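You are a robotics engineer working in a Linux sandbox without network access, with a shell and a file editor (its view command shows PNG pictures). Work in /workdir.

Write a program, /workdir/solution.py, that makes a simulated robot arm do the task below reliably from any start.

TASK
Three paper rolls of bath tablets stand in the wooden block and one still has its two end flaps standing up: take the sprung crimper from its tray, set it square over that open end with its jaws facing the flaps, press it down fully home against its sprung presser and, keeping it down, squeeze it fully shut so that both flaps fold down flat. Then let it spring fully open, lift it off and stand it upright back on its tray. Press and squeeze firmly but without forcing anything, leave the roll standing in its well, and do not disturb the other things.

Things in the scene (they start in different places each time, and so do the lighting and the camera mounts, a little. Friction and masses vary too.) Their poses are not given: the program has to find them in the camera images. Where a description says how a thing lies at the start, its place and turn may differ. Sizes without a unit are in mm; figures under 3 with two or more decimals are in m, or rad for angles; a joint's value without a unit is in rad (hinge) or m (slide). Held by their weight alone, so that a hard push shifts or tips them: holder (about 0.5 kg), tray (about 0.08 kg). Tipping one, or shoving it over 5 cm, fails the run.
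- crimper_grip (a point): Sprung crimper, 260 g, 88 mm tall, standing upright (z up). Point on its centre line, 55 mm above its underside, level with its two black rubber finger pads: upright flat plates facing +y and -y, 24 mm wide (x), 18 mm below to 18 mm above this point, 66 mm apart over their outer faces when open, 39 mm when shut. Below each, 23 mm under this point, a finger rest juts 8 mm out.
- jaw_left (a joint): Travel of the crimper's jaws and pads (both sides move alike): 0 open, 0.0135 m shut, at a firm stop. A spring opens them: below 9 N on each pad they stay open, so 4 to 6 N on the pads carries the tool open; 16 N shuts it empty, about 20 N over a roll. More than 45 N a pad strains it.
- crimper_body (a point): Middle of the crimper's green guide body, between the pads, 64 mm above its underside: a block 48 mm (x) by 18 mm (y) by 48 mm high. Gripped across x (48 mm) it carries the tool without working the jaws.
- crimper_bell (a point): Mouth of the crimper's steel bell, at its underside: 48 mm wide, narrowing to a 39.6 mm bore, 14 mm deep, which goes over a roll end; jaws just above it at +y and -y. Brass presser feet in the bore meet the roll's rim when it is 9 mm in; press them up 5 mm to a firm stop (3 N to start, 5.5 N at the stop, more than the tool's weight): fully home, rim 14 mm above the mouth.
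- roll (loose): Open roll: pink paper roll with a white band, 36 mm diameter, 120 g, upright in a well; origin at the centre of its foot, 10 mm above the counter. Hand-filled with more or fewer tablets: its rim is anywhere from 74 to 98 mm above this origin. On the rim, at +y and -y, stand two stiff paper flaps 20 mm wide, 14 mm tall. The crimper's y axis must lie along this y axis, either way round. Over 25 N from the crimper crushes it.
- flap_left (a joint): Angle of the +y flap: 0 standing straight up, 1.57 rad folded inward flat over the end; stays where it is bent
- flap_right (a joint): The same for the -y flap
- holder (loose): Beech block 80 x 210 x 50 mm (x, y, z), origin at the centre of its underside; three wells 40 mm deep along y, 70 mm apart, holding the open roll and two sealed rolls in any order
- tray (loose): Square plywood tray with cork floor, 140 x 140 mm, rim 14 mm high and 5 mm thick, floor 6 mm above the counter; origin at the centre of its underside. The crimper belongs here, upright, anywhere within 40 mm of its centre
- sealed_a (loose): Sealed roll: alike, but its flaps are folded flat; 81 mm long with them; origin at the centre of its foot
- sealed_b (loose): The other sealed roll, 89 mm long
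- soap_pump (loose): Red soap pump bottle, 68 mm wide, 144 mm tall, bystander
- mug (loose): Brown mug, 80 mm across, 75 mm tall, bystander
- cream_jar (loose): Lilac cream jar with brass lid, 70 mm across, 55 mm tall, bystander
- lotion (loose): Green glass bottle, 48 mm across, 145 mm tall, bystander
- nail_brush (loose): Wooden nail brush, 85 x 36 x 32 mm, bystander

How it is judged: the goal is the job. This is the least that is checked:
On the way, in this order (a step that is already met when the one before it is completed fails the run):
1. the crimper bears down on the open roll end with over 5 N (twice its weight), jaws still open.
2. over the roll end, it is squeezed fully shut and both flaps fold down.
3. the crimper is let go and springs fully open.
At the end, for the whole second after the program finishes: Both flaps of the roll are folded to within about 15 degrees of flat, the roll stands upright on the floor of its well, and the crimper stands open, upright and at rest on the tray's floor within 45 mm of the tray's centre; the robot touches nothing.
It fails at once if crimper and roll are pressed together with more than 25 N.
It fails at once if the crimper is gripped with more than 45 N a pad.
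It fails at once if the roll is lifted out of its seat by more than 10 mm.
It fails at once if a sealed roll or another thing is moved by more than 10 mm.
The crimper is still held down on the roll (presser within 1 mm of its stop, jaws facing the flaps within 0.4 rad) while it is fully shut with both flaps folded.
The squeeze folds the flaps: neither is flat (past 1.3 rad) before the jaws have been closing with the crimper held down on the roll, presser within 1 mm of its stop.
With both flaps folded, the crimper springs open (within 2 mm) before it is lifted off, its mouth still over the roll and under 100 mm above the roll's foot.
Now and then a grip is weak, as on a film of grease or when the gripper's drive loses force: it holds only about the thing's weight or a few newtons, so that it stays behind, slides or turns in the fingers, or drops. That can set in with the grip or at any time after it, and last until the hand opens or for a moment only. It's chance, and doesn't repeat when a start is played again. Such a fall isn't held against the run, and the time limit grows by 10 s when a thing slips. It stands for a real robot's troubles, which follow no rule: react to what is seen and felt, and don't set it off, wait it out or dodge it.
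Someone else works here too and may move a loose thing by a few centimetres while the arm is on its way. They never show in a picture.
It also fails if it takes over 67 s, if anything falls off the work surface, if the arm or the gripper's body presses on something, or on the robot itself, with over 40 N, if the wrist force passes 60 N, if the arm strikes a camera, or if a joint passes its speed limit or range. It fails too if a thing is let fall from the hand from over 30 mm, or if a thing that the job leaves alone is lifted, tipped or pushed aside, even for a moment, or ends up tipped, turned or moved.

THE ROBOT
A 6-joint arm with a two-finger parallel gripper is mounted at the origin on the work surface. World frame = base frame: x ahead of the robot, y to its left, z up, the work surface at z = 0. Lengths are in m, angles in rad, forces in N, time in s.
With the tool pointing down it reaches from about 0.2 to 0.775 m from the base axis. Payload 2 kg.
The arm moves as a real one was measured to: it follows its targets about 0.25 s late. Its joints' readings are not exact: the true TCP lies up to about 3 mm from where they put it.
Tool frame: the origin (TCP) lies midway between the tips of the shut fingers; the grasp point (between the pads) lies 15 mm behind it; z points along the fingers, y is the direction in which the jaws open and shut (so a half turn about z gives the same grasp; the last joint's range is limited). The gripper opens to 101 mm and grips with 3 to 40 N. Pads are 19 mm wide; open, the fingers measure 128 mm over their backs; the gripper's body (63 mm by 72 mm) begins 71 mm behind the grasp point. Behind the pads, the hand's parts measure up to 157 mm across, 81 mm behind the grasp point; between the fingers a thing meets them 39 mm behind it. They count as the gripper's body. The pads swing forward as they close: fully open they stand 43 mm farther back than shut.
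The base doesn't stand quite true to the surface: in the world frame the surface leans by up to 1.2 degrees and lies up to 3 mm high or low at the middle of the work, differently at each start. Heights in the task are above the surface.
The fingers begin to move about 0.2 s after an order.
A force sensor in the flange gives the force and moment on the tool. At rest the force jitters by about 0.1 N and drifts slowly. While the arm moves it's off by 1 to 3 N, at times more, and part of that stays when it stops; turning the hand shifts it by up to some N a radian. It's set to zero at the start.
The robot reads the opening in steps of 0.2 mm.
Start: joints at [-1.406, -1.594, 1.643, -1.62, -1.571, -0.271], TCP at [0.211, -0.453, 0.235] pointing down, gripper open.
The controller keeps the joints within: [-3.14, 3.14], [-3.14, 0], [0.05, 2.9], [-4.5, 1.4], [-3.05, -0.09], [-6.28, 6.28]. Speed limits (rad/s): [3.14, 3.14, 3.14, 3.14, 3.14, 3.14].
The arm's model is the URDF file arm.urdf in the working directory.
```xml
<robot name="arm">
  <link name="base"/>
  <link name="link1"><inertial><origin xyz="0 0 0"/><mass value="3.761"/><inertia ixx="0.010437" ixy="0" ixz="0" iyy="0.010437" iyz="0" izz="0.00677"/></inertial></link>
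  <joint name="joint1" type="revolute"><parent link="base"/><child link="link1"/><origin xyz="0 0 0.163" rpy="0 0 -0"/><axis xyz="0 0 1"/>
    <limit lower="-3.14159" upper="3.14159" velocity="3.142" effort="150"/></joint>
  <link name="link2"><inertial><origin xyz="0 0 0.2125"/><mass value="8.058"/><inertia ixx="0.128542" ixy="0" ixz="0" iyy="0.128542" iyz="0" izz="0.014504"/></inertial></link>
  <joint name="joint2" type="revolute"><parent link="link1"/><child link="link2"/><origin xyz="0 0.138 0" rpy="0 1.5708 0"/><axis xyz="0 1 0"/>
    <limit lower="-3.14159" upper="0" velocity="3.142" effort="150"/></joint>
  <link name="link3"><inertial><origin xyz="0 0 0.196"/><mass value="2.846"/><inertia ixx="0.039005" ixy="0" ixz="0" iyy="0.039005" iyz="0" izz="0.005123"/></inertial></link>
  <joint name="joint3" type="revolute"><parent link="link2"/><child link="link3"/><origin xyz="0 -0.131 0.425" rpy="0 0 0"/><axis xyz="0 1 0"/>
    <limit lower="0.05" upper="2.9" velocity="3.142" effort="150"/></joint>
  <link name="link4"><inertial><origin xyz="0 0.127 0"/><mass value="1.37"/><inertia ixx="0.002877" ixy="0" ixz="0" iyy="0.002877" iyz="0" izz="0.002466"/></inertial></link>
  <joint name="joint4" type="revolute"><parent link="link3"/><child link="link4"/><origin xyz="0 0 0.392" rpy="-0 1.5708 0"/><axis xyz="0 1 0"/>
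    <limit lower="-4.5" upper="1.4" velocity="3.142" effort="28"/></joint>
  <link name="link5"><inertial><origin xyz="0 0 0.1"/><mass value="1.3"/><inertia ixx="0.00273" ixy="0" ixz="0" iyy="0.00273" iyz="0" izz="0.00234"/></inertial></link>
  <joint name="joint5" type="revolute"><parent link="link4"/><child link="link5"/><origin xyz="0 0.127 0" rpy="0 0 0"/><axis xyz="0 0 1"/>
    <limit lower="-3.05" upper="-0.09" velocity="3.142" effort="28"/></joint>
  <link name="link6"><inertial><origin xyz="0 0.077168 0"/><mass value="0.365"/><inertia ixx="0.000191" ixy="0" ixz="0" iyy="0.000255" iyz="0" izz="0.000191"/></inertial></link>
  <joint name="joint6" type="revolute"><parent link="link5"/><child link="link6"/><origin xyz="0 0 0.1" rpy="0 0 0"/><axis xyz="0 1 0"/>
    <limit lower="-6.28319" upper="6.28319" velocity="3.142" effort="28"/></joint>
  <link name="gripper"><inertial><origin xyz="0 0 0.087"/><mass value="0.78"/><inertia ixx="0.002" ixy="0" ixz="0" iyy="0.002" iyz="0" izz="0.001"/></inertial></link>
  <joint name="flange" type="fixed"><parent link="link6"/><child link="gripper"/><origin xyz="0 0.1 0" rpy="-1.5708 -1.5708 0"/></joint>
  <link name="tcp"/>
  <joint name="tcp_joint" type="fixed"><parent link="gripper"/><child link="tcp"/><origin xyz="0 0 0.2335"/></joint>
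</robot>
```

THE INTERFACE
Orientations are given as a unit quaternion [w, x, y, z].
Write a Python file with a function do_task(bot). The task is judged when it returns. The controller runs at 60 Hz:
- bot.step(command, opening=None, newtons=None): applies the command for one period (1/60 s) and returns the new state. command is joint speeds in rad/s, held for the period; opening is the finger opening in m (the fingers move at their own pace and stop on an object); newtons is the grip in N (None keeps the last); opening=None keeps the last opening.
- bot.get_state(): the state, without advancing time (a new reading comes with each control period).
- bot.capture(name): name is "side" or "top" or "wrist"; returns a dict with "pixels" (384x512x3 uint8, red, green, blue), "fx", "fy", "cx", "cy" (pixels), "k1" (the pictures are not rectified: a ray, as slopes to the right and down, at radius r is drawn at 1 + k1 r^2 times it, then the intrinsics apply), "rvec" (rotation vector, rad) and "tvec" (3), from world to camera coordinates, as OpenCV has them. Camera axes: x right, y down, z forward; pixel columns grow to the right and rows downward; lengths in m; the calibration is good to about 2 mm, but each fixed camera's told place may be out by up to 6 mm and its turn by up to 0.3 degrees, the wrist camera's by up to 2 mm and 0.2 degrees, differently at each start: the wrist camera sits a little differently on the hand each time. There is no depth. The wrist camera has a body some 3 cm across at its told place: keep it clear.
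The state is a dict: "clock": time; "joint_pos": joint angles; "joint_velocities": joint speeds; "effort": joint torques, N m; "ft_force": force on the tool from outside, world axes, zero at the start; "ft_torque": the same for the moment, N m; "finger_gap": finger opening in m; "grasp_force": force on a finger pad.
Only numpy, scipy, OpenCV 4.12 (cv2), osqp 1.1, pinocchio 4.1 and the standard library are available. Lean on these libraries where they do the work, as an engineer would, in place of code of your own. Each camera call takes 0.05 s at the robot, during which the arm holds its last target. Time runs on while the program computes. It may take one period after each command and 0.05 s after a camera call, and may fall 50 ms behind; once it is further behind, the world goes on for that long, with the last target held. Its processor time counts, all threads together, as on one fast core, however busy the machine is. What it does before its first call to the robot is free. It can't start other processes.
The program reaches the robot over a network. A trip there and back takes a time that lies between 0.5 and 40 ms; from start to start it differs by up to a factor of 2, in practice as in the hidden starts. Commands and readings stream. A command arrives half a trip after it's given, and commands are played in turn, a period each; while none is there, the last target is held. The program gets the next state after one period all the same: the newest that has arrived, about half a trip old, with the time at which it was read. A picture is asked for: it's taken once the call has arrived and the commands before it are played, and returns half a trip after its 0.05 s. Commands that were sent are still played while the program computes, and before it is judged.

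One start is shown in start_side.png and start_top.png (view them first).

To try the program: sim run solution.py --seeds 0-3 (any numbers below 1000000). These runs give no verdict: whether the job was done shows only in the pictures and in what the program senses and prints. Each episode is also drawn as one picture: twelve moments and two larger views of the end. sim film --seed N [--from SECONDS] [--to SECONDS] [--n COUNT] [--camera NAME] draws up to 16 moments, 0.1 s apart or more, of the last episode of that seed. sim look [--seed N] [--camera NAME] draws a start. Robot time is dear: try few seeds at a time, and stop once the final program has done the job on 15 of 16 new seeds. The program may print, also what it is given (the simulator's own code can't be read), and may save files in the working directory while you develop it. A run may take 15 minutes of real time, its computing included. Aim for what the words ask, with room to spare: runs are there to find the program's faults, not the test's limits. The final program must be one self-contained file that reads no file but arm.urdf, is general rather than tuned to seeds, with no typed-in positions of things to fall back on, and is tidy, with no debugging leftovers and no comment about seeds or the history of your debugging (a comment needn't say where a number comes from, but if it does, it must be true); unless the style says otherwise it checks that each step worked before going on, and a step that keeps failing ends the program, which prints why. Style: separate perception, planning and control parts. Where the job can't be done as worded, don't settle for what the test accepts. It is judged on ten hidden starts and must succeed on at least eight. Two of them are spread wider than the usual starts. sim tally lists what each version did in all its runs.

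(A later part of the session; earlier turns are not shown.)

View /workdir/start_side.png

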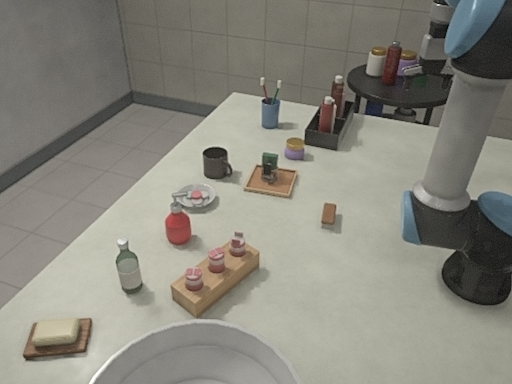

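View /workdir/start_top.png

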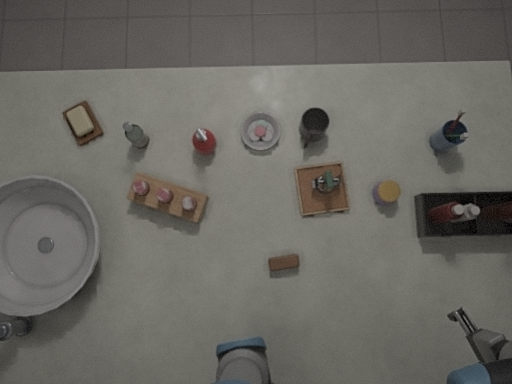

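```bash
cd /workdir; sed -i 's/self.facing_hand(self.tray) \* frame(-0.055, CAMERA_SIDE), CARRY_HEIGHT/self.facing_hand(self.tray) * frame(x=-0.035), CARRY_HEIGHT/' dev/part_ctl.py
cat > dev/wrap.py <<'E'


np.set_printoptions(precision=2,suppress=True)
def show(T): return np.r_[T.translation*1e3,np.degrees(heading(T)),np.degrees(T.rotation[:2,2])].round(1)
_task=do_task
def do_task(bot):
    import pickle,traceback,sys
    log=[];shots=[]; pend=list(FAULTS); act={}; t0={}
    def stack():
        f=sys._getframe(); n=[]
        while f: n.append(f.f_code.co_name); f=f.f_back
        return n
    class B:
        def get_state(s): return bot.get_state()
        def step(s,c,o=None,n=None):
            if log and (pend or act):
                t=log[-1][0]['clock']
                if pend and not act:
                    where,delay,kind,dur=pend[0]
                    if all(w in stack() for w in where.split()):
                        if t-t0.setdefault(len(pend),t)>=delay: act.update(kind=kind,end=t+dur); pend.pop(0); print('  INJECT',where,kind,round(t,1))
                if act:
                    if t>act['end'] or (o or 0)>.075: act.clear()
                    elif act['kind']=='open': o=.0675
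                    else: n=4
            st=bot.step(c,o,n); log.append((st,np.array(c),o,n)); return st
        def capture(s,n):
            c=bot.capture(n); shots.append((n,len(log),c)); return c
    try: _task(B())
    except Exception: print(traceback.format_exc())
    key='%04d'%(int(abs(shots[0][2]['tvec'][0])*1e6)%10000)
    pickle.dump((log,shots),open('data/r_%s.pkl'%key,'wb')); print('log',key)
E
cat > dev/go.sh <<'E'
# usage: go.sh seeds 'faults' [extra]
f=dev/try_$1.py; (cat solution.py; echo "FAULTS=${2:-[]}"; echo "$3"; cat dev/wrap.py) > $f; sim run $f --seeds $1
E
cat dev/part_perc.py dev/part_ctl.py > solution.py
bash dev/go.sh 2 "[('fetch lift',0,'open',9),('work_jaws',2.2,'weak',.5),('lift_off',0,'open',9)]" | grep -v '^       t'
X="
def _lg(self):
    self.robot.wait(1); self.robot.bot.capture('wrist'); self.robot.bot.capture('top'); self.robot.bot.capture('side')
Job.let_go=_lg"
bash dev/go.sh 3 "[('approach rise',0.5,'open',9)]" "$X" | tail -5
bash dev/go.sh 4 "[('locate_roll',0.3,'open',9)]" "$X" | tail -5
bash dev/go.sh 5 "[('locate_roll',2.8,'open',9)]" "$X" | tail -5
```

```text
seed 2: ran (59.18 s, 0.66 s of it while the program computed)
  peaks (forces smoothed over 0.04 s; joint_speed as a share of its limit): {'wrist_N': 12.08, 'joint_speed': 0.66}
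  printed:
    t 0.0 fetch
    tray [ 527.9 -291.7   -4.6   71.2   -0.4   -0.9] crimper [ 534.5 -286.7    1.3  -44.4   -0.4   -0.9]
    before [0.8 0.4]
    touch [ 0.1  0.1 -0.2  0.   0.   0. ]
    gripped 0.065702 5.687589347362518 [-0.67  0.24  1.47]
    held [-0.2 -0.5 19.2  0.   0.   0. ] [0.8 0.4]
      INJECT fetch lift open 7.0
    fetch: the crimper has slipped in the fingers; trying again
    t 7.9 let_go
    t 9.2 fetch
    tray [ 527.9 -291.7   -5.1   71.2   -0.4   -0.9] crimper [ 534.2 -286.3    0.9  -44.1   -0.4   -0.9]
    before [0.8 0.2]
    touch [ 0.1  0.1 -0.6  0.   0.   0. ]
    gripped 0.065702 5.703030270124145 [-0.6   0.67  1.6 ]
    held [-0.2 -0.3 19.5  0.   0.   0. ] [0.8 0.2]
    t 16.2 approach
    roll [537.2 128.9  97.7  -5.2  -0.4  -0.9]
    roll [536.7 128.3  92.9  -3.7  -0.4  -0.9]
    presser 0.009114081234786936
    t 24.6 crimp
    home 0.01451409908805144 [-1.45 -0.81  8.26]
      INJECT work_jaws weak 28.8
    crimp: the fingers gave way to the crimper's spring; trying again
    t 28.8 regrip_on_roll
    before [-0.2  0.2]
    touch [ 0.1  0.   1.9  0.   0.  -0. ]
    gripped 0.065455 9.287103882779775 [-0.51 -0.51  1.73]
    t 32.7 crimp
    home 0.01456430223798811 [-1.68 -0.68  9.56]
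    shut 0.037791 22.58035167629714 [-1.85 -0.63 11.53]
    open 0.06743099999999999 2.088176573815872 [-0.24  0.38  6.73]
    t 41.6 lift_off
      INJECT lift_off open 41.6
    regrip 0.06743099999999999 0.9080001742267996 [-0.04  0.56  4.24]
    lift_off: the crimper has slipped in the fingers; trying again
    t 43.0 regrip_on_roll
    before [-0.2  0.2]
    touch [ 0.1  0.   2.2 -0.   0.   0. ]
    gripped 0.065455 9.285925940639572 [-0.18 -0.62  1.84]
    t 47.0 lift_off
    regrip 0.065455 9.108703580668589 [ 0.27 -0.66  2.44]
    t 48.6 inspect
    cover [np.float32(1.0), np.float32(1.0)]
    t 50.0 put_back
    tray [ 527.7 -293.    -5.4   71.3   -0.1   -0.5]
    set [-0.1  0.1  0.   0.   0.  -0. ]
    t 57.3 confirm
    final [ -0.2   0.3   5.7 -74.5  -0.    0. ]
    log 0899
seed 2 drawn, picture: /workdir/pics/film_17_2.png
1 run
    t 19.0 back_off
    t 19.3 _lg
    log 9781
seed 3 drawn, picture: /workdir/pics/film_18_3.png
1 run
    t 21.3 back_off
    t 21.7 _lg
    log 9185
seed 4 drawn, picture: /workdir/pics/film_19_4.png
1 run
    t 23.9 back_off
    t 24.3 _lg
    log 2110
seed 5 drawn, picture: /workdir/pics/film_20_5.png
1 run
```

```bash
cd /workdir; python - <<'E'
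import pickle,cv2,numpy as np
rows=[]
for k in ('9781','9185','2110'):
    log,shots=pickle.load(open(f'data/r_{k}.pkl','rb'))
    rows.append(np.hstack([shots[7][2]['pixels'],shots[-3][2]['pixels'],shots[-2][2]['pixels'],shots[-1][2]['pixels']])[...,::-1])
cv2.imwrite('pics/m.png',np.vstack(rows))
E
```

View /workdir/pics/m.png

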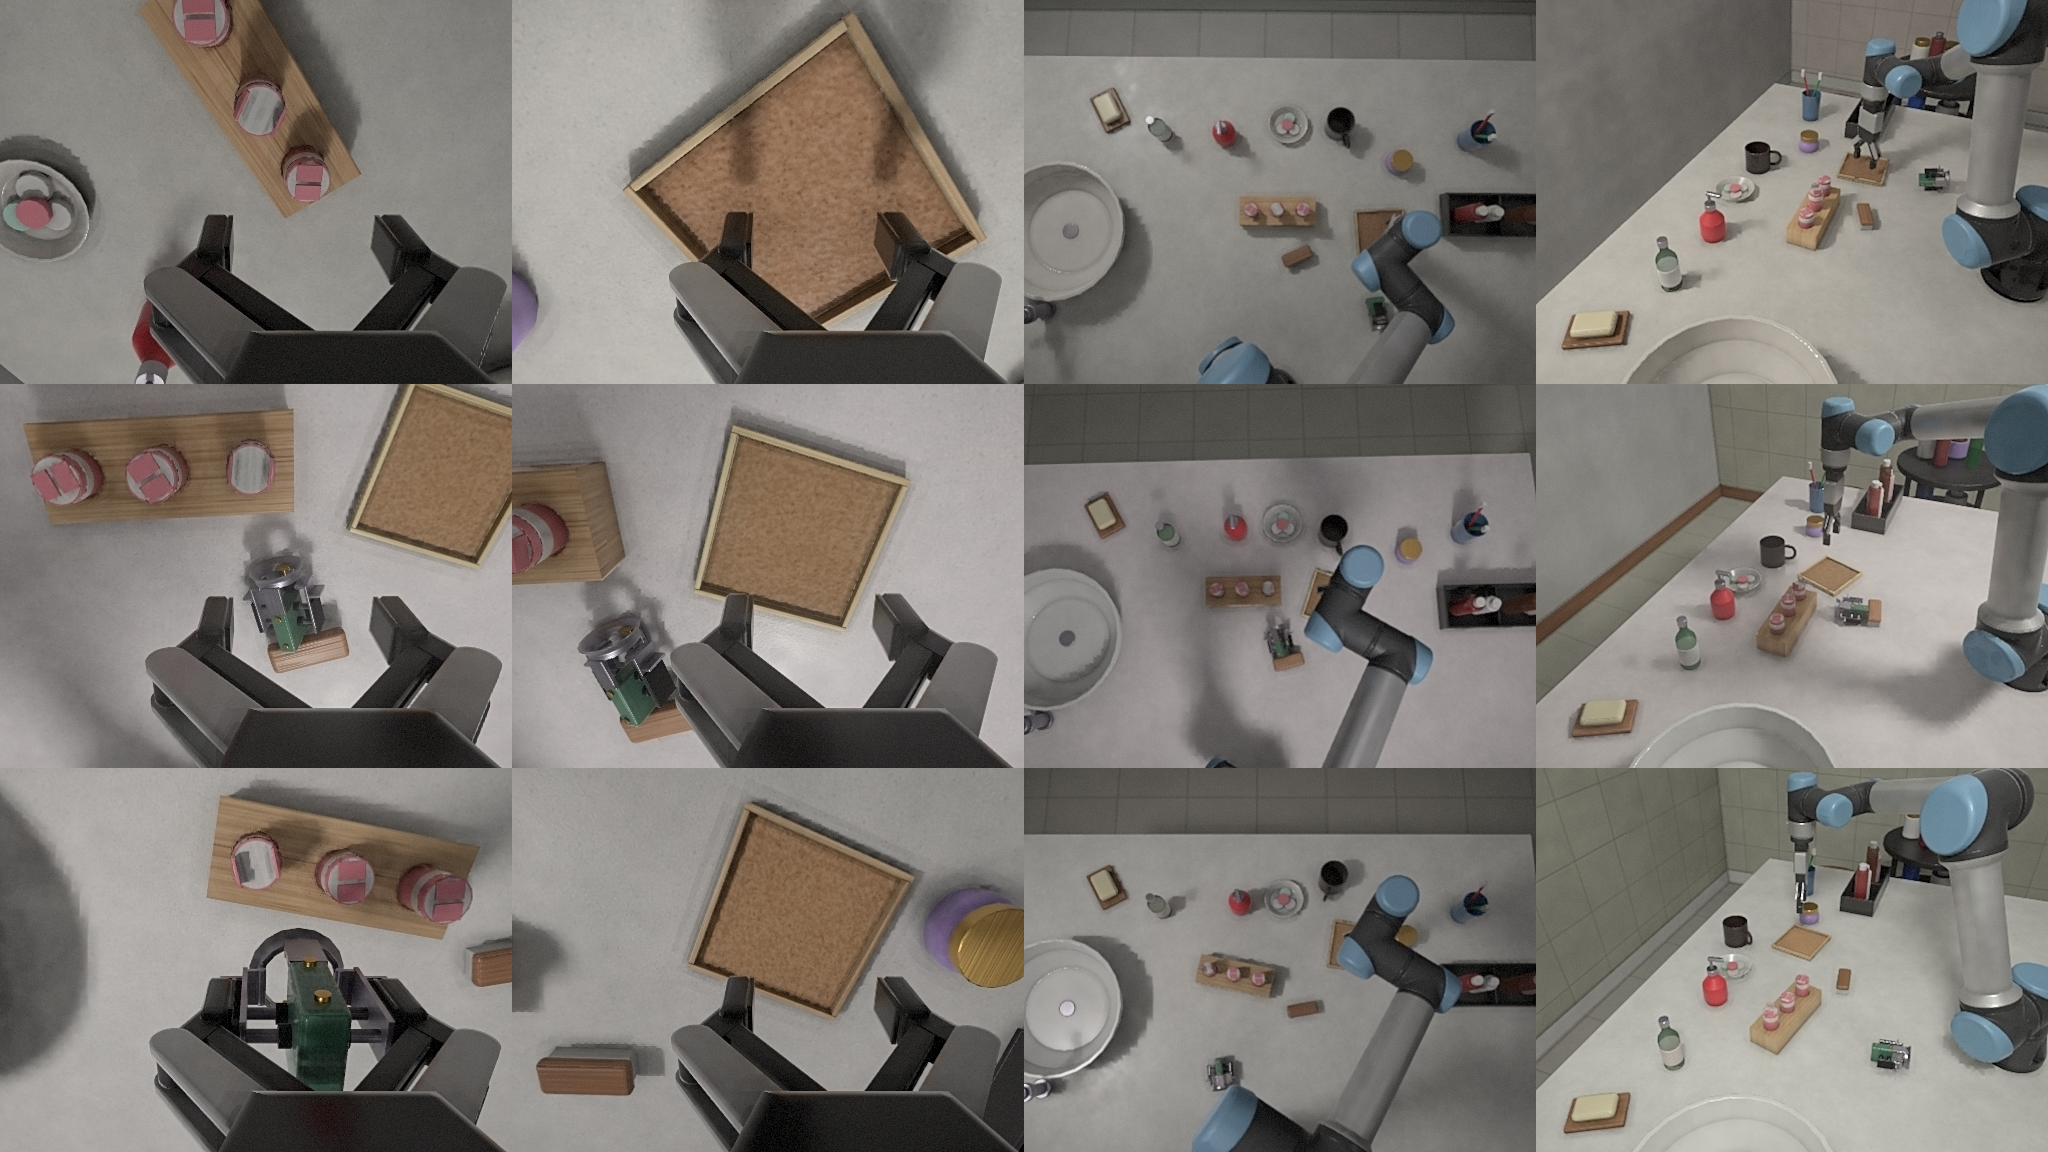

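```bash
cd /workdir; cat > solution.py <<'E'
"""Crimp the open paper roll with the sprung crimper and stand the crimper back on its tray.

Perception fits the things' known outlines to the pictures, control streams Cartesian targets and
regulates contact force, planning turns poses of things into poses of the hand, and the job strings
them into checked steps. Poses are pinocchio SE3s in the world frame. The tray's pose also stands
for the plane of the counter.
"""
from collections import Counter, deque

import cv2
import numpy as np
import pinocchio as pin
from scipy.optimize import least_squares

cv2.setNumThreads(1)

MM = 1e-3
DT = 1 / 60

TRAY_HALF, TRAY_RIM, TRAY_FLOOR = 70 * MM, 14 * MM, 6 * MM
HOLDER_HALF, HOLDER_TOP, WELL_PITCH = (40 * MM, 105 * MM), 50 * MM, 70 * MM

RIM_HEIGHT = 96 * MM                        # middle of the open roll's range, above the counter
ROLL_RADIUS = 18 * MM
END_RADIUS = 16 * MM                        # the pale disc inside the pink rim
FLAP_Y, FLAP_HALF, FLAP_TALL = 12.5 * MM, 10 * MM, 14 * MM
FLAP_BORDER = 1.5 * MM                      # pink margin round a flap's pale inner face

BODY_HALF, BODY_TOP = (24 * MM, 9 * MM), 88 * MM
RIVET = np.array([25.4, 0, 80]) * MM        # the upper brass rivet on the body's end face
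BELL_RADIUS = 26 * MM
FINGER_REST = 32 * MM
GAP_OPEN, GAP_SHUT = 66 * MM, 39 * MM
PRESSER_TOUCH, PRESSER_HOME = 9 * MM, 14 * MM
CRIMPER_WEIGHT = 2.55                       # N


class Failure(Exception):
    """A step did not work; the message says why."""


class Slip(Failure):
    """The grip did not hold."""


def frame(x=0.0, y=0.0, z=0.0, yaw=0.0):
    return pin.SE3(pin.rpy.rpyToMatrix(0.0, 0.0, yaw), np.array([x, y, z], float))


def apply(pose, points):
    return points @ pose.rotation.T + pose.translation


def shifted(pose, offset):
    return pin.SE3(pose.rotation, pose.translation + offset)


def heading(pose):
    return np.arctan2(pose.rotation[1, 0], pose.rotation[0, 0])


def stood_on(counter, pose):
    """The same place and heading, but upright with respect to the counter."""
    return pin.SE3((counter * frame(yaw=heading(counter.actInv(pose)))).rotation, pose.translation)


def at_height(counter, pose, height):
    """An upright pose raised or lowered to a height above the counter."""
    return pose * frame(z=height - counter.actInv(pose.translation)[2])


# ================================================================== perception

WORK_CENTRE, WORK_HALF = (0.5, 0.0), (0.3, 0.55)    # the part of the counter that is searched


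class View:
    """One picture with its calibration and colour cues."""

    def __init__(self, shot):
        self.focal = np.array([shot["fx"], shot["fy"]])
        self.centre = np.array([shot["cx"], shot["cy"]])
        self.k1 = shot["k1"]
        self.from_world = pin.SE3(pin.exp3(np.array(shot["rvec"], float)), np.array(shot["tvec"], float))
        self.eye = self.from_world.inverse().translation
        r, g, b = cv2.split(cv2.GaussianBlur(np.asarray(shot["pixels"], np.float32), (0, 0), 0.6))
        total = r + g + b + 30

        def share(cue, low, high):
            return np.clip((cue / total - low) / (high - low), 0, 1)

        pale = 1 - share(np.abs(r - g), 0.025, 0.055)
        self.cues = {
            # How surely a pixel has a colour, from 0 to 1.
            "green": share(g - r, 0.015, 0.06),
            "pink": share(r + b - 2 * g, 0.04, 0.10),
            "wood": share(r - b, 0.06, 0.12) * share(g - b, 0.01, 0.035),
            "pale": pale,
            # Colourless and full of fine detail.
            "steel": cv2.erode(pale, np.ones((3, 3))) * np.abs(cv2.Laplacian(total, -1)) / total,
            # Linear in the pixel values, so that an edge lies where they fall fastest.
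            "cool_edge": g - r,
            "warm_edge": r - b,
        }

    def project(self, points):
        p = apply(self.from_world, points)
        slope = p[..., :2] / p[..., 2:]
        return slope * (1 + self.k1 * (slope ** 2).sum(-1, keepdims=True)) * self.focal + self.centre

    def sample(self, cue, points, outside=0.0):
        """The cue at a 2-D array of world points."""
        return cv2.remap(self.cues[cue], self.project(points).astype(np.float32), None,
                         cv2.INTER_LINEAR, borderValue=outside)


def level_grid(centre, half, z, step):
    count = np.ceil(np.broadcast_to(half, 2) / step)
    x, y = np.meshgrid(*(c + step * np.arange(-n, n + 1) for c, n in zip(centre, count)), indexing="ij")
    return np.stack([x, y, np.full_like(x, z)], -1)


def radii(half, step):
    return np.linalg.norm(level_grid((0, 0), half, 0, step), axis=-1)


def local_mean(image, region):
    return cv2.filter2D(image, -1, (region / region.sum()).astype(np.float32), borderType=cv2.BORDER_CONSTANT)


def peak(score, grid):
    _, best, _, (col, row) = cv2.minMaxLoc(score)
    return grid[row, col], best


def search_rectangle(view, cue, half_size, centre, reach, z, step):
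    """The level rectangle at height z that best stands out in a colour: (pose, contrast)."""
    border = 4 * step
    radius = np.hypot(*half_size) + border
    grid = level_grid(centre, np.add(reach, radius), z, step)
    image = view.sample(cue, grid, outside=0.5) - 0.5
    patch = level_grid((0, 0), radius, 0, step)
    period = np.pi / 2 if half_size[0] == half_size[1] else np.pi
    candidates = []
    for yaw in np.arange(0, period, 2 * step / radius):
        beyond = (np.abs(apply(frame(yaw=-yaw), patch)[..., :2]) - half_size).max(-1)
        inner, outer = beyond < 0, (beyond > 0) & (beyond < border)
        kernel = (inner / inner.sum() - outer / outer.sum()).astype(np.float32)
        place, score = peak(cv2.filter2D(image, -1, kernel, borderType=cv2.BORDER_CONSTANT), grid)
        candidates.append((frame(*place, yaw), score))
    return max(candidates, key=lambda candidate: candidate[1])


def rectangle_outline(half_size, z, spacing, trim):
    """Points along a level rectangle's sides, and their outward normals."""
    points, normals = [], []
    for axis in (0, 1):
        length = half_size[1 - axis] - trim
        for side in (-1, 1):
            normal, along = side * np.eye(3)[axis], np.eye(3)[1 - axis]
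            for s in np.linspace(-length, length, int(2 * length / spacing) + 1):
                points.append(half_size[axis] * normal + s * along + [0, 0, z])
                normals.append(normal)
    return np.array(points), np.array(normals)


def tray_outline(eye):
    """The tray's silhouette: its rim, or its foot on a side that faces the camera."""
    points, normals = rectangle_outline((TRAY_HALF, TRAY_HALF), TRAY_RIM, 4 * MM, 6 * MM)
    points[((eye - points) * normals).sum(1) > 0, 2] = 0
    return points, normals


def body_outline(_eye):
    """The top face of the crimper's green body."""
    return rectangle_outline(BODY_HALF, BODY_TOP, 1.5 * MM, 3 * MM)


def roll_outline(eye):
    """Where pale meets pink on the open end: the flaps' tops, and the rim where no flap hides it."""
    angle = np.linspace(-0.8, 0.8, 19)
    angle = np.r_[angle, angle + np.pi]
    radial = np.c_[np.cos(angle), np.sin(angle), 0 * angle]
    rim = END_RADIUS * radial
    seen = np.ones(len(rim), bool)
    points, normals = [], []
    for side in (-1, 1):
        share = (side * FLAP_Y - rim[:, 1]) / (eye[1] - rim[:, 1])
        crossing = rim + share[:, None] * (eye - rim)
        seen &= ~((share > 0) & (crossing[:, 2] < 1.3 * FLAP_TALL) & (np.abs(crossing[:, 0]) < 1.2 * FLAP_HALF))
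        top = FLAP_TALL - FLAP_BORDER * (side * eye[1] < FLAP_Y)
        for x in np.linspace(-0.8, 0.8, 13) * FLAP_HALF:
            points.append([x, side * FLAP_Y, top])
            normals.append([0, side, 0])
    return np.vstack([rim[seen], points]), np.vstack([radial[seen], normals])


def find_edges(view, pose, outline, cue, reach, not_beyond):
    """Look across each outline point for the cue's steepest fall.

    Returns the points and normals that found one, its pixel and its normal in the picture, and how
    many points looked. A fall with the colour not_beyond outside it is passed over.
    """
    points, normals = outline(pose.actInv(view.eye))
    offsets, spacing = np.linspace(-reach, reach, 25, retstep=True)
    rays = points[:, None] + offsets[:, None] * normals[:, None]
    profile = view.sample(cue, apply(pose, rays), outside=np.nan)
    wanted = fall = np.nan_to_num(profile[:, :-2] - profile[:, 2:])
    if not_beyond:
        wanted = fall * (view.sample(not_beyond, apply(pose, rays[:, 1:-1] + 2 * MM * normals[:, None])) < 0.5)
    best = wanted[:, 1:-1].argmax(1) + 1
    before, at, after = (fall[np.arange(len(best)), best + i] for i in (-1, 0, 1))
    found = (at > before) & (at > after) & (at > max(0.35 * np.median(at), 0)) & np.isfinite(profile).all(1)
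    offset = offsets[best + 1] + 0.5 * spacing * (before - after) / np.minimum(before - 2 * at + after, -1e-9)
    edge = (points + offset[:, None] * normals)[found]
    pixel = view.project(apply(pose, edge))
    tangent = view.project(apply(pose, edge + MM * np.cross([0, 0, 1], normals[found]))) - pixel
    across = tangent[:, ::-1] * [1, -1] / np.linalg.norm(tangent, axis=1, keepdims=True)
    return points[found], normals[found], pixel, across, len(points)


def fit_outline(views, guess, outline, cue, reaches, height_sd, lean_sd=1e-5, size_sd=0.3 * MM, not_beyond=None):
    """Refine a pose until the outline meets its edges in all views: (pose, share of the outline that does).

    The *_sd values say how far the height, the lean and the outline's size may stray from the guess.
    """
    spread = np.array([0.05, 0.05, height_sd, lean_sd, lean_sd, 1.0, size_sd])

    def pose_of(x):
        x = x * spread
        return guess * pin.SE3(pin.exp3(np.r_[x[3:5], 0]), x[:3]) * frame(yaw=x[5])

    def misses(x):
        pose, growth = pose_of(x), x[6] * size_sd
        return np.concatenate([((view.project(apply(pose, points + growth * normals)) - pixel) * across).sum(1)
                               for view, (points, normals, pixel, across, _) in zip(views, edges)])

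    solution = np.zeros(7)
    for reach in reaches:
        edges = [find_edges(view, pose_of(solution), outline, cue, reach, not_beyond) for view in views]
        solution = least_squares(lambda x: np.r_[np.arcsinh(misses(x) / 0.5), x], solution,
                                 method="lm", x_scale="jac", ftol=1e-3).x
    return pose_of(solution), np.sum(np.abs(misses(solution)) < 1.2) / sum(edge[-1] for edge in edges)


def survey(top):
    """Rough places (x, y) of the tray and the open roll from the overhead picture."""
    tray, tray_score = search_rectangle(top, "wood", (TRAY_HALF, TRAY_HALF), WORK_CENTRE, WORK_HALF, TRAY_RIM, 6 * MM)
    holder, holder_score = search_rectangle(top, "wood", HOLDER_HALF, WORK_CENTRE, WORK_HALF, HOLDER_TOP, 6 * MM)
    if min(tray_score, holder_score) < 0.3:
        raise Failure("the overhead camera does not show both the tray and the holder")
    wells = [holder.act(np.array([0, y, 0.0]))[:2] for y in (-WELL_PITCH, 0, WELL_PITCH)]
    paleness = [top.sample("pale", level_grid(well, 10 * MM, RIM_HEIGHT, 2 * MM)).mean() for well in wells]
    return tray.translation[:2], wells[int(np.argmax(paleness))]


def find_tray(view, near):
    """The tray's pose (centre of its underside), leaning with the counter."""
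    rim, score = search_rectangle(view, "wood", (TRAY_HALF, TRAY_HALF), near[:2], 0.07, near[2] + TRAY_RIM, 4 * MM)
    if score < 0.3:
        raise Failure("the tray is not in sight")
    return refine_tray([view], rim * frame(z=-TRAY_RIM), (10 * MM, 5 * MM, 3 * MM))


def refine_tray(views, guess, reaches=(4 * MM, 3 * MM)):
    tray, support = fit_outline(views, guess, tray_outline, "warm_edge", reaches, height_sd=6 * MM,
                                lean_sd=0.012, size_sd=0.1 * MM, not_beyond="wood")
    if support < 0.4:
        raise Failure("the tray's edges are not clear")
    return tray


def find_crimper(view, floor):
    """The pose (centre of its mouth) of the crimper standing on a floor, near that floor's origin."""
    x, y, z = (floor * frame(z=BODY_TOP)).translation
    top, score = search_rectangle(view, "green", BODY_HALF, (x, y), 0.06, z, 2 * MM)
    if score < 0.3:
        raise Failure("the crimper is not in sight")
    return refine_crimper([view], top * frame(z=-BODY_TOP), floor)


def refine_crimper(views, guess, floor):
    top = at_height(floor, stood_on(floor, guess * frame(z=BODY_TOP)), BODY_TOP)
    crimper, support = fit_outline(views, top * frame(z=-BODY_TOP), body_outline, "cool_edge",
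                                   (4 * MM, 2 * MM, 2 * MM), height_sd=0.1 * MM)
    if support < 0.55:
        raise Failure("the crimper is not standing where it was expected")
    return crimper


def rivet_offset(view, crimper):
    """How far (x, y) the rivet shows from its place on a crimper at this pose, or None if it does not."""
    step = 0.2 * MM
    grid, radius = level_grid(RIVET[:2], 13 * MM, RIVET[2], step), radii(5.5 * MM, step)
    image = view.sample("cool_edge", apply(crimper, grid))
    contrast = local_mean(image, np.abs(radius - 4.5 * MM) < MM) - local_mean(image, radius < 2.2 * MM)
    contrast[np.linalg.norm(grid - RIVET, axis=-1) > 7 * MM] = 0
    place, score = peak(contrast, grid)
    return (place - RIVET)[:2] if score > 14 else None


def find_roll(view, near, counter):
    """The pose of the open roll's end (centre of its rim, flaps along y): a pale disc in a pink ring."""
    step = 1.5 * MM
    grid, radius = level_grid(near[:2], 0.135, near[2], step), radii(22 * MM, step)
    pink = cv2.dilate(view.sample("pink", grid), np.ones((3, 3)))
    centre, score = peak(local_mean(view.sample("pale", grid), radius < 13 * MM) ** 2
                         * local_mean(pink, np.abs(radius - ROLL_RADIUS) < step), grid)
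    if score < 0.2:
        raise Failure("the open roll is not in sight")
    shifts = level_grid((0, 0), 3 * MM, 0, MM).reshape(-1, 1, 3)
    candidates = []
    for yaw in np.arange(0, np.pi, 0.1):
        pose = stood_on(counter, frame(*centre, yaw))
        points, normals = roll_outline(pose.actInv(view.eye))
        inside, outside = (view.sample("cool_edge", apply(pose, points + s * normals) + shifts)
                           for s in (-MM, 1.5 * MM))
        contrast = (inside - outside).mean(1)
        candidates.append((shifted(pose, shifts[contrast.argmax(), 0]), contrast.max()))
    return refine_roll([view], max(candidates, key=lambda candidate: candidate[1])[0], 3 * MM, 0.35)


def refine_roll(views, guess, height_sd, least_support):
    roll, support = fit_outline(views, guess, roll_outline, "cool_edge", (3 * MM, 2 * MM, 2 * MM), height_sd)
    if support < least_support:
        raise Failure("the open roll's outline is not clear")
    return roll


def roll_stands_at(view, roll):
    """Whether the roll's pink side shows, below its white band, where it is thought to be."""
    eye = roll.actInv(view.eye)
    angle, depth = np.meshgrid(np.arctan2(eye[1], eye[0]) + np.linspace(-0.9, 0.9, 13), np.linspace(27, 32, 4) * MM)
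    side = np.stack([ROLL_RADIUS * np.cos(angle), ROLL_RADIUS * np.sin(angle), -depth], -1)
    return view.sample("pink", apply(roll, side)).mean() > 0.3


def flaps_folded(view, roll):
    """Whether pink covers the roll's end where each flap should lie."""
    patches = (level_grid((0, side * 7 * MM), (7 * MM, 2 * MM), 2 * MM, MM) for side in (-1, 1))
    return all(view.sample("pink", apply(roll, patch)).mean() > 0.6 for patch in patches)


def find_stray(first_top, top, tray_then):
    """Rough place of a dropped crimper: green in the overhead picture where there was none at the start."""
    step = 3 * MM
    grid = level_grid(WORK_CENTRE, np.add(WORK_HALF, 0.05), 2 * BELL_RADIUS, step)
    before = cv2.dilate(first_top.sample("green", grid), np.ones((7, 7)))
    before[np.linalg.norm(grid[..., :2] - tray_then, axis=-1) < TRAY_HALF + 0.02] = 0
    place, score = peak(local_mean(top.sample("green", grid) * (1 - before), radii(24 * MM, step) < 24 * MM), grid)
    if score < 0.08:
        raise Failure("the dropped crimper is not in sight")
    return place


def green_box(view, near):
    """The box round the crimper's green body, drawn at the height of near: (pose, half sizes)."""
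    grid = level_grid(near[:2], 0.075, near[2], MM)
    green = cv2.morphologyEx((view.sample("green", grid) > 0.5).astype(np.uint8), cv2.MORPH_OPEN, np.ones((3, 3)))
    _, labels = cv2.connectedComponents(cv2.dilate(green, np.ones((9, 9))))
    if green.sum() < 200:
        raise Failure("the dropped crimper's body is not in sight")
    body = (green > 0) & (labels == np.bincount(labels[green > 0]).argmax())
    centre, size, angle = cv2.minAreaRect(grid[body][:, :2].astype(np.float32))
    return frame(*centre, near[2], np.radians(angle)), np.array(size) / 2


def triangulate(views, points):
    """The point nearest to the lines from each view's eye through its point."""
    rays = [(point - view.eye) / np.linalg.norm(point - view.eye) for view, point in zip(views, points)]
    across = [np.eye(3) - np.outer(ray, ray) for ray in rays]
    return np.linalg.solve(sum(across), sum(a @ view.eye for a, view in zip(across, views)))


def lying_top(view, near):
    """The middle of a lying crimper's top end, with x pointing along it towards the steel bell."""
    box, half = green_box(view, near)
    bell_side = level_grid((52 * MM, 0), (12 * MM, 20 * MM), -15 * MM, MM)
    turns = [box * frame(yaw=quarter * np.pi / 2) for quarter in range(4)]
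    quarter = int(np.argmax([view.sample("steel", apply(turn, bell_side)).mean() for turn in turns]))
    return turns[quarter] * frame(x=-half[quarter % 2])


# ===================================================================== control

def smooth(u):
    """Minimum-jerk progress from 0 to 1."""
    u = np.clip(u, 0, 1)
    return u ** 3 * (10 - 15 * u + 6 * u * u)


def swing(gap):
    """How far the fingertips stand behind the TCP at an opening: they ride on parallel links."""
    link, splay = 55 * MM, 0.0576
    return link * (np.sqrt(1 - splay ** 2) - np.sqrt(1 - (splay + gap / (2 * link)) ** 2))


class Robot:
    """Streams Cartesian targets to the arm and keeps its latest readings."""

    LEAD = 0.125            # s: targets run ahead by this much, to offset part of the arm's lag
    SETTLE = 0.35           # s
    JOINT_SPEED = 2.6       # rad/s
    ADMITTANCE = 0.2 * MM   # m/s for each newton of error

    def __init__(self, bot):
        self.bot = bot
        self.model = pin.buildModelFromUrdf("arm.urdf")
        self.data = self.model.createData()
        self.tcp = self.model.getFrameId("tcp")
        self.state = bot.get_state()
        self.q = np.array(self.state["joint_pos"])
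        self.q_sent = self.q.copy()
        self.start = self.target = self.forward(self.q)
        self.forces = deque([np.zeros(3)], maxlen=12)
        self.force_zero = np.zeros(3)
        self.opening = self.newtons = None

    def forward(self, q):
        pin.framesForwardKinematics(self.model, self.data, q)
        return self.data.oMf[self.tcp].copy()

    def inverse(self, pose):
        q = self.q
        for _ in range(2):
            error = pin.log6(self.forward(q).actInv(pose)).vector
            q = q + np.linalg.solve(pin.computeFrameJacobian(self.model, self.data, q, self.tcp), error)
        if np.any(q < self.model.lowerPositionLimit + 0.03) or np.any(q > self.model.upperPositionLimit - 0.03):
            raise Failure("the hand's path leaves the arm's range")
        return q

    @property
    def pose(self):
        return self.forward(np.array(self.state["joint_pos"]))

    @property
    def gap(self):
        return self.state["finger_gap"]

    def force(self, samples=3):
        return np.mean(list(self.forces)[-samples:], axis=0) - self.force_zero

    def tare(self, reading=0.0):
        """Have the present force read as this."""
        self.force_zero = np.mean(self.forces, axis=0) - reading

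    def fingers(self, opening, newtons):
        self.opening, self.newtons = opening, newtons

    def step(self, target):
        q = self.inverse(target)
        speed = (q + self.LEAD * (q - self.q) / DT - self.q_sent) / DT
        speed /= max(1.0, np.abs(speed).max() / self.JOINT_SPEED)
        self.state = self.bot.step(speed, self.opening, self.newtons)
        self.q, self.q_sent, self.target = q, self.q_sent + speed * DT, target
        self.forces.append(np.array(self.state["ft_force"]))

    def wait(self, seconds):
        for _ in range(round(seconds / DT)):
            self.step(self.target)

    def follow(self, path, seconds, stop=None):
        """Go smoothly along path(0..1); return False if stop() ended the move early."""
        count = int(np.ceil(seconds / DT))
        for u in smooth(np.arange(1, count + 1) / count):
            self.step(path(u))
            if stop and stop():
                return False
        return True

    def move(self, goal, speed=0.35, stop=None):
        """Go straight to the goal at no more than this mean speed."""
        start = self.target
        shift, turn = goal.translation - start.translation, pin.log3(goal.rotation @ start.rotation.T)
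        distance = np.linalg.norm(shift)
        seconds = max(0.3, distance / speed, 1.9 * np.sqrt(distance), np.linalg.norm(turn) / 1.1)
        return self.follow(lambda u: pin.SE3(pin.exp3(u * turn) @ start.rotation, start.translation + u * shift),
                           seconds, stop)

    def creep(self, direction, speed, force, distance):
        """Advance until something pushes back with this force; return False if nothing does."""
        for _ in range(int(distance / (speed * DT))):
            self.step(shifted(self.target, direction * speed * DT))
            if -self.force() @ direction > force:
                return True
        return False

    def bear(self, direction, force, retreat=0.0):
        """One period of force control along a direction, drawing back by a known amount meanwhile."""
        excess = -self.force() @ direction - force
        retreat += DT * np.clip(self.ADMITTANCE * excess, -2 * MM, 10 * MM)
        self.step(shifted(self.target, -direction * retreat))

    def look(self, camera="wrist"):
        self.wait(self.SETTLE)
        return View(self.bot.capture(camera))


# ==================================================================== planning

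POINT_DOWN = pin.SE3(np.diag([1.0, -1.0, -1.0]), np.zeros(3))
CLEAR_HEIGHT = 0.165        # above the tallest bystander
CAMERA_SIDE = -24 * MM      # a sideways shift of the hand that puts the camera in line with a thing
EASY_REACH = 0.28, 0.70
PINCH_DEPTH = 3 * MM        # from a lying crimper's top end to the middle of the fingers


def way_round(pose, hand):
    """The pose or its half turn: the one that needs less turning, unless viewing it strains the arm's reach."""
    def cost(option):
        radius = np.linalg.norm((option * frame(x=-0.08)).translation[:2])
        return 100 * abs(radius - np.clip(radius, *EASY_REACH)) - np.cos(heading(option) - heading(hand))
    return min(pose, pose * frame(yaw=np.pi), key=cost)


def tips_above_rests(crimper, gap, clearance):
    """The hand's pose with its fingertips this far above the crimper's finger rests."""
    return crimper * frame(z=FINGER_REST + clearance - swing(gap)) * POINT_DOWN


def jaw_stroke(start, end, seconds, dwell):
    """For each period of a slow stroke: the opening to order, the one then due, and the hand's retreat.

    The fingertips swing forward as they close, so the hand must draw back to keep the crimper still.
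    The fingers answer later than the arm does, hence the delays.
    """
    gaps = start + (end - start) * smooth(np.arange(0, seconds + dwell, DT) / seconds)
    due = np.r_[np.full(round(0.25 / DT), start), gaps].clip(GAP_SHUT)
    tips = swing(np.clip(gaps + 0.5 * MM, GAP_SHUT, GAP_OPEN))
    return zip(gaps, due, np.r_[np.zeros(round(0.12 / DT)), -np.diff(tips)])


def righting_arc(hand, top):
    """The hand's path as a lying crimper, pinched at its top end, turns upright about the edge of its bell."""
    pinch = np.array([-(BODY_TOP - 6 * MM), 0, BELL_RADIUS])

    def path(u):
        turned = pin.exp3(np.array([0, u * np.pi / 2, 0])) @ pinch
        return shifted(hand, top.rotation @ (turned - pinch + [0, 0, u * 8 * MM]))
    return path


# ========================================================================= job

PINCH_GRIP, CARRY_GRIP, SQUEEZE_GRIP = 3.0, 5.0, 28.0   # N a pad
TOUCH, PRESS_FORCE, PRESS_LIMIT = 2.0, 11.0, 18.0       # N
GAP_CLEAR, GAP_NEAR, GAP_HOLD = 80 * MM, 70 * MM, 60 * MM
ATTEMPTS = 4


class Job:
    """The steps of the job. Each checks its own outcome and returns the step to take next."""

    def __init__(self, bot):
        self.robot = Robot(bot)
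        self.first_top = View(bot.capture("top"))
        self.first_tray, roll = survey(self.first_top)
        self.tray = frame(*self.first_tray)
        self.roll = frame(*roll, RIM_HEIGHT)
        self.stray = None       # where the crimper stands, if it is off its tray
        self.held = None        # the crimper's pose in the hand
        self.rivet = None       # where its rivet showed when it was gripped
        self.squeezed = self.folded = False

    def run(self):
        failures = Counter()
        step = self.fetch
        while step:
            try:
                step = step()
            except Failure as failure:
                failures[step] += 1
                if failures[step] == ATTEMPTS:
                    raise Failure(f"{step.__name__} keeps failing: {failure}") from None
                print(f"{step.__name__}: {failure}")
                step = self.remedy(step, isinstance(failure, Slip), failures[step])

    def remedy(self, step, slipped, count):
        if step == self.fetch and count == 1:
            return self.fetch_again
        if step in (self.crimp, self.lift_off) or (step == self.press and slipped):
            return self.regrip_on_roll
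        if step in (self.approach, self.press, self.inspect, self.put_back):
            return self.back_off
        return self.search

    # ---------------------------------------------------------------- helpers

    @property
    def down(self):
        return -self.tray.rotation[:, 2]

    @property
    def dropped(self):
        return self.robot.gap < GAP_OPEN - 3 * MM

    def load(self, samples=3):
        """The upward push on the hand since the last tare."""
        return -self.robot.force(samples) @ self.down

    def depth(self):
        """How far the crimper's mouth is below the roll's rim."""
        return -self.roll.actInv((self.robot.pose * self.held).translation)[2]

    def facing_hand(self, place):
        """An upright pose at a place, with the hand's present heading."""
        return stood_on(self.tray, frame(*place, heading(self.robot.target)))

    def floor_at(self, place):
        """The pose of the tray's floor or the counter under a place."""
        on_tray = np.abs(self.tray.actInv(place)[:2]).max() < TRAY_HALF
        return at_height(self.tray, self.facing_hand(place), TRAY_FLOOR * on_tray)

    def hover(self, pose, x, y, height):
        """Take a picture with the empty hand over a pose, at a height above the counter."""
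        self.robot.move(at_height(self.tray, pose * frame(x, y), height) * POINT_DOWN)
        return self.robot.look()

    def carry_over(self, pose, x=0.0, y=0.0):
        self.robot.move(at_height(self.tray, pose * frame(x, y), CLEAR_HEIGHT) * self.held.inverse())

    def lift(self, distance, speed):
        self.robot.move(shifted(self.robot.target, -distance * self.down), speed)

    def rise(self):
        self.lift(CLEAR_HEIGHT - self.tray.actInv((self.robot.target * self.held).translation)[2], 0.15)

    def descend(self, hand, holding=False):
        """Lower the hand through what should be free space."""
        self.robot.tare()
        arrived = self.robot.move(hand, 0.075, stop=lambda: self.load() > 6 or (holding and self.dropped))
        if not arrived:
            self.lift(10 * MM, 0.05)
            raise Failure("the way down was not clear")

    def grip_holds(self, view):
        rivet = rivet_offset(view, self.robot.pose * self.held)
        return not self.dropped and rivet is not None and np.linalg.norm(rivet - self.rivet) < 1.3 * MM

    def look_and_check_grip(self):
        view = self.robot.look()
        if not self.grip_holds(view):
            raise Slip("the crimper has slipped in the fingers")
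        return view

    def let_go(self, height=CLEAR_HEIGHT):
        self.robot.fingers(GAP_CLEAR, CARRY_GRIP)
        self.robot.wait(0.5)
        self.lift(max(height - self.tray.actInv(self.robot.target.translation)[2], 0), 0.15)

    def locate_crimper(self):
        """Find the standing crimper from three places; on the tray, measure the counter's plane as well."""
        on_tray = self.stray is None
        floor = self.tray if on_tray else self.stray
        view = self.hover(self.facing_hand(floor.translation), -0.02, CAMERA_SIDE, CLEAR_HEIGHT)
        if on_tray:
            self.tray = find_tray(view, self.tray.translation)
            floor = self.tray * frame(z=TRAY_FLOOR)
        crimper = way_round(find_crimper(view, floor), self.robot.target)
        views = [self.hover(crimper, -0.04, CAMERA_SIDE, 0.135), self.hover(crimper, 0, 0, 0.11)]
        if on_tray:
            self.tray = refine_tray(views, self.tray)
            floor = self.tray * frame(z=TRAY_FLOOR)
        return refine_crimper(views, crimper, floor)

    def close_on(self, crimper):
        """Feel for the finger rests with the fingertips, then take the crimper lightly by its pads."""
        robot = self.robot
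        self.descend(tips_above_rests(crimper, GAP_NEAR, 3 * MM))
        rivet = rivet_offset(robot.look(), crimper)
        if rivet is None or np.linalg.norm(rivet) > 4 * MM:
            raise Failure("the crimper is not between the fingers")
        robot.fingers(GAP_NEAR, CARRY_GRIP)
        robot.wait(0.4)
        robot.tare()
        if not robot.creep(self.down, 4 * MM, TOUCH, 12 * MM):
            raise Failure("the fingertips did not find the finger rests")
        robot.move(shifted(robot.pose, (swing(GAP_OPEN) - swing(GAP_NEAR) - 0.3 * MM) * self.down))
        robot.fingers(GAP_HOLD, CARRY_GRIP)
        view = robot.look()
        if abs(robot.gap - GAP_OPEN) > 1.5 * MM:
            raise Failure("the fingers did not close on the crimper's pads")
        return view

    def locate_roll(self):
        """Find the open end roughly, then by stereo with the hand turned as it will be for pressing."""
        self.carry_over(self.facing_hand(self.roll.translation), -0.05, CAMERA_SIDE)
        near = at_height(self.tray, self.roll, RIM_HEIGHT).translation
        self.roll = way_round(find_roll(self.look_and_check_grip(), near, self.tray), self.robot.target)
        self.carry_over(self.roll, -0.07, CAMERA_SIDE)
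        views = [self.look_and_check_grip()]
        self.roll = way_round(find_roll(views[0], self.roll.translation, self.tray), self.robot.target)
        self.carry_over(self.roll, -0.027)
        views.append(self.look_and_check_grip())
        self.roll = refine_roll(views, self.roll, 5 * MM, 0.6)

    def work_jaws(self, start, end, seconds, dwell):
        """Move the fingers while the arm keeps the crimper pressed home."""
        for gap, due, retreat in jaw_stroke(start, end, seconds, dwell):
            self.robot.fingers(gap, SQUEEZE_GRIP)
            self.robot.bear(self.down, PRESS_FORCE, retreat)
            if self.load() > PRESS_LIMIT:
                raise Failure("the load on the roll rose too far")
            if self.robot.gap > due + 2.5 * MM:
                raise Slip("the fingers gave way to the crimper's spring")

    # ------------------------------------------------------------------ steps

    def fetch(self):
        robot = self.robot
        robot.fingers(GAP_CLEAR, CARRY_GRIP)
        crimper = self.locate_crimper()
        view = self.close_on(crimper)
        self.held = pin.SE3(POINT_DOWN.rotation, robot.pose.actInv(crimper.translation))
        rivet = rivet_offset(view, robot.pose * self.held)
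        if rivet is None:
            raise Failure("the crimper does not show in the hand")
        # The pads draw the crimper to their middle; along x it stays where it stood.
        self.held = self.held * frame(y=rivet[1])
        self.rivet = rivet * [1, 0]
        self.lift(12 * MM, 0.025)
        self.look_and_check_grip()
        return self.put_back if self.folded else self.approach

    def approach(self):
        """Carry the crimper to the open roll and lower it until the presser meets the rim."""
        robot = self.robot
        self.squeezed = False
        self.rise()
        self.locate_roll()
        self.carry_over(self.roll)
        self.descend(self.roll * frame(z=FLAP_TALL + 6 * MM) * self.held.inverse(), holding=True)
        if not roll_stands_at(self.look_and_check_grip(), self.roll):
            raise Failure("the roll is no longer where it was seen")
        robot.tare()
        if not robot.creep(self.down, 12 * MM, TOUCH, FLAP_TALL + PRESSER_TOUCH + 14 * MM):
            raise Failure("the bell missed the roll")
        if self.depth() > PRESSER_TOUCH - 5 * MM:
            return self.press
        if self.grip_holds(robot.look()):
            raise Failure("the bell did not go over the roll")
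        print("approach: the crimper has slid onto the roll")
        return self.regrip_on_roll

    def press(self):
        robot = self.robot
        if not robot.creep(self.down, 3 * MM, 7.5, 11 * MM):
            raise Slip("the fingers did not drive the presser to its stop")
        # A new grip force acts at once but a new opening late, so the squeeze's opening is ordered now.
        robot.fingers(GAP_OPEN, CARRY_GRIP)
        for _ in range(round(0.6 / DT)):
            robot.bear(self.down, PRESS_FORCE)
        if self.depth() < PRESSER_HOME - 3.5 * MM:
            robot.fingers(GAP_HOLD, CARRY_GRIP)
            raise Failure("the crimper jammed before it was home")
        return self.crimp

    def crimp(self):
        """Squeeze the crimper against its stop and let it spring open."""
        self.work_jaws(GAP_OPEN, GAP_SHUT - 3 * MM, 3.5, 0.5)
        self.squeezed = self.robot.gap < GAP_SHUT and self.load(10) > 7
        self.work_jaws(GAP_SHUT - 3 * MM, GAP_OPEN + 1.5 * MM, 2.8, 0.3)
        if not self.squeezed:
            raise Failure("the crimper did not shut fully while held down")
        return self.lift_off

    def lift_off(self):
        robot = self.robot
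        robot.fingers(GAP_HOLD, CARRY_GRIP)
        self.lift(3 * MM, 0.01)
        robot.wait(0.3)
        if robot.gap < GAP_OPEN - 2 * MM:
            raise Failure("the crimper did not spring open")
        self.lift(12 * MM, 0.025)
        if not self.grip_holds(robot.look()):
            robot.creep(self.down, 12 * MM, TOUCH, 12 * MM)
            raise Slip("the crimper has slipped in the fingers")
        return self.inspect

    def inspect(self):
        self.rise()
        self.carry_over(self.roll, -0.06, CAMERA_SIDE)
        self.folded = flaps_folded(self.robot.look(), self.roll)
        if not self.folded:
            raise Failure("the flaps do not both lie flat")
        return self.put_back

    def put_back(self):
        robot = self.robot
        self.rise()
        self.carry_over(self.facing_hand(self.tray.translation), -0.035)
        view = robot.look()
        if self.dropped:
            raise Slip("the crimper has left the fingers")
        self.tray = at_height(self.tray, stood_on(self.tray, find_tray(view, self.tray.translation)), 0)
        spot = self.facing_hand(self.tray.translation) * frame(z=TRAY_FLOOR)
        self.carry_over(spot)
        # A crimper that has slipped hangs lower, so the floor is felt for from higher up.
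        margin = 6 * MM if self.grip_holds(view) else 40 * MM
        self.descend(spot * frame(z=margin) * self.held.inverse(), holding=True)
        robot.wait(robot.SETTLE)
        robot.tare()
        if not robot.creep(self.down, max(5 * MM, margin / 4), TOUCH, margin + 6 * MM):
            raise Failure("the crimper did not reach the tray's floor")
        robot.wait(0.2)
        self.let_go(0.14)
        self.stray = None
        return self.confirm if self.folded else self.fetch

    def confirm(self):
        crimper = find_crimper(self.robot.look(), self.tray * frame(z=TRAY_FLOOR))
        if np.linalg.norm(self.tray.actInv(crimper.translation)[:2]) > 40 * MM:
            raise Failure("the crimper stands too near the tray's rim")
        print("Done: both flaps are folded and the crimper stands on its tray.")

    # --------------------------------------------------------------- remedies

    def fetch_again(self):
        self.let_go()
        return self.fetch

    def back_off(self):
        view = self.robot.look()
        if self.dropped:
            return self.search
        return self.approach if self.grip_holds(view) and not self.folded else self.put_back

    def regrip_on_roll(self):
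        """Leave the crimper standing on the roll for a moment and take a fresh grip of it."""
        robot = self.robot
        robot.fingers(GAP_CLEAR, CARRY_GRIP)
        robot.wait(0.7)
        self.close_on(self.roll * frame(z=-PRESSER_TOUCH))
        robot.force_zero += CRIMPER_WEIGHT * self.down
        return self.lift_off if self.squeezed else self.press

    def search(self):
        """Find a lost crimper, with the arm out of the overhead camera's way, and see how it has landed."""
        robot = self.robot
        self.let_go(robot.start.translation[2])
        robot.move(self.facing_hand(robot.start.translation) * POINT_DOWN)
        near = find_stray(self.first_top, robot.look("top"), self.first_tray)
        over = way_round(self.facing_hand(near), robot.target)
        views = [self.hover(over, x, CAMERA_SIDE, 0.2) for x in (-0.08, -0.01)]
        body = triangulate(views, [green_box(view, near)[0].translation for view in views])
        floor = self.floor_at(body)
        height = floor.actInv(body)[2]
        if height > 0.12 and np.linalg.norm((body - self.roll.translation)[:2]) < ROLL_RADIUS:
            self.hover(self.roll, 0, 0, 0.2)
            return self.regrip_on_roll
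        if height < 60 * MM:
            floor = self.stand_up(lying_top(views[0], (floor * frame(z=45 * MM)).translation))
        self.stray = None if np.abs(self.tray.actInv(floor.translation)[:2]).max() < TRAY_HALF else floor
        return self.fetch

    def stand_up(self, top):
        """Pinch a lying crimper so lightly by its top end that it swivels upright; return where it stands."""
        robot = self.robot
        middle = stood_on(self.tray, top) * frame(x=BODY_HALF[0])
        view = self.hover(way_round(middle, robot.target), -0.075, CAMERA_SIDE, CLEAR_HEIGHT)
        top = stood_on(self.tray, lying_top(view, middle.translation))
        pinch = at_height(self.floor_at(middle.translation), top * frame(x=PINCH_DEPTH), 12 * MM)
        pinch = min(pinch, pinch * frame(yaw=np.pi), key=lambda p: -np.cos(heading(p) - heading(robot.target)))
        robot.move(pinch * frame(z=0.09) * POINT_DOWN)
        self.descend(pinch * POINT_DOWN)
        robot.fingers(0.0, PINCH_GRIP)
        robot.wait(1.0)
        if not 12 * MM < robot.gap < 58 * MM:
            raise Failure("the fingers did not close on the lying crimper's body")
        robot.follow(righting_arc(robot.target, top), 2.5)
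        robot.wait(0.5)
        robot.tare()
        if not robot.creep(self.down, 8 * MM, 2 * TOUCH, 30 * MM):
            raise Failure("the crimper did not come to stand")
        place = self.floor_at(robot.target.translation)
        self.let_go()
        return place


def do_task(bot):
    try:
        Job(bot).run()
    except Failure as failure:
        print("Stopped:", failure)
E
cat >> dev/wrap.py <<'E'

def _spy(owner,name,fmt):
    f=getattr(owner,name) if owner else globals()[name]
    import functools
    @functools.wraps(f)
    def g(*a,**k):
        r=f(*a,**k); s=fmt(a,r)
        if s: print('   ',name,s)
        return r
    setattr(owner,name,g) if owner else globals().__setitem__(name,g)
_sup=[]
_spy(None,'fit_outline',lambda a,r:_sup.append('%s%d:%.2f'%(a[2].__name__[0],len(a[0]),r[1])))
_spy(None,'search_rectangle',lambda a,r:_sup.append('S%.2f'%r[1]))
_T=lambda j:'t%.1f '%j.robot.state['clock']
_spy(None,'survey',lambda a,r:str([(x*1e3).round() for x in r]))
_spy(Job,'locate_crimper',lambda a,r:_T(a[0])+str(show(a[0].tray)[:3])+str(show(r)))
_spy(Job,'approach',lambda a,r:_T(a[0])+str(show(a[0].roll)[:4])+' depth %.1f'%(a[0].depth()*1e3))
_spy(Job,'press',lambda a,r:_T(a[0])+'depth %.1f'%(a[0].depth()*1e3)+str(a[0].robot.force()))
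_spy(Job,'confirm',lambda a,r:_T(a[0])+' '.join(_sup))
_spy(None,'find_stray',lambda a,r:str(r*1e3))
_spy(None,'triangulate',lambda a,r:str(r*1e3))
_spy(None,'lying_top',lambda a,r:str(show(r)))
_spy(Job,'stand_up',lambda a,r:_T(a[0])+str(show(r)))
E
python - <<'E'
w=open('/workdir/dev/wrap.py').read()
w=w.replace("st=bot.step(c,o,n); log.append((st,np.array(c),o,n)); return st","""st=bot.step(c,o,n); log.append((st,np.array(c),o,n)); return st""")
open('/workdir/dev/wrap.py','w').write(w)
E
bash dev/go.sh 3 "[('approach rise',0.5,'open',.35)]" & bash dev/go.sh 5 "[('locate_roll',2.8,'open',.35)]" ; wait
```

```text
seed 5: ran (21.1 s, 1.23 s of it while the program computed)
  peaks (forces smoothed over 0.04 s; joint_speed as a share of its limit): {'wrist_N': 4.84, 'joint_speed': 0.78}
  printed:
        survey [array([ 614., -234.]), array([540., 177.])]
        locate_crimper t4.9 [ 617.8 -233.3   -6.6][ 618.7 -237.3   -0.8   -0.2    0.1   -0.6]
      INJECT locate_roll open 12.8
    approach: the crimper has slipped in the fingers
        find_stray [ 698. -528.   52.]
    search: the hand's path leaves the arm's range
    search: the hand's path leaves the arm's range
    search: the hand's path leaves the arm's range
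    Stopped: search keeps failing: the hand's path leaves the arm's range
    log 2110
seed 5 drawn, picture: /workdir/pics/film_21_5.png
1 run
seed 3: ran (56.43 s, 1.39 s of it while the program computed)
  peaks (forces smoothed over 0.04 s; joint_speed as a share of its limit): {'wrist_N': 13.62, 'joint_speed': 0.68}
  printed:
        survey [array([ 440., -300.]), array([500., -12.])]
        locate_crimper t4.4 [ 444.9 -295.9   -6.9][ 438.2 -286.6   -1.1 -122.9   -1.3   -0.3]
      INJECT approach rise open 9.3
    approach: the crimper has slipped in the fingers
        find_stray [ 446. -300.   52.]
        triangulate [ 443.31 -287.78   82.44]
        locate_crimper t20.0 [ 444.9 -295.9   -6.8][ 444.8 -287.7   -0.9 -123.2   -1.3   -0.4]
        approach t32.6 [ 500.3   -3.   102.2 -148.2] depth 10.3
        press t34.6 depth 15.6[-1.58  0.82  8.79]
    Done: both flaps are folded and the crimper stands on its tray.
        confirm t54.7 S0.73 S0.71 S0.70 t1:1.00 S0.87 b1:0.99 t2:0.88 b2:0.88 S0.71 t1:0.99 S0.87 b1:0.87 t2:0.89 b2:0.84 r1:0.97 r1:0.95 r2:0.92 S0.79 t1:0.80 S0.86 b1:0.86
    log 9781
seed 3 drawn, picture: /workdir/pics/film_22_3.png
1 run
```

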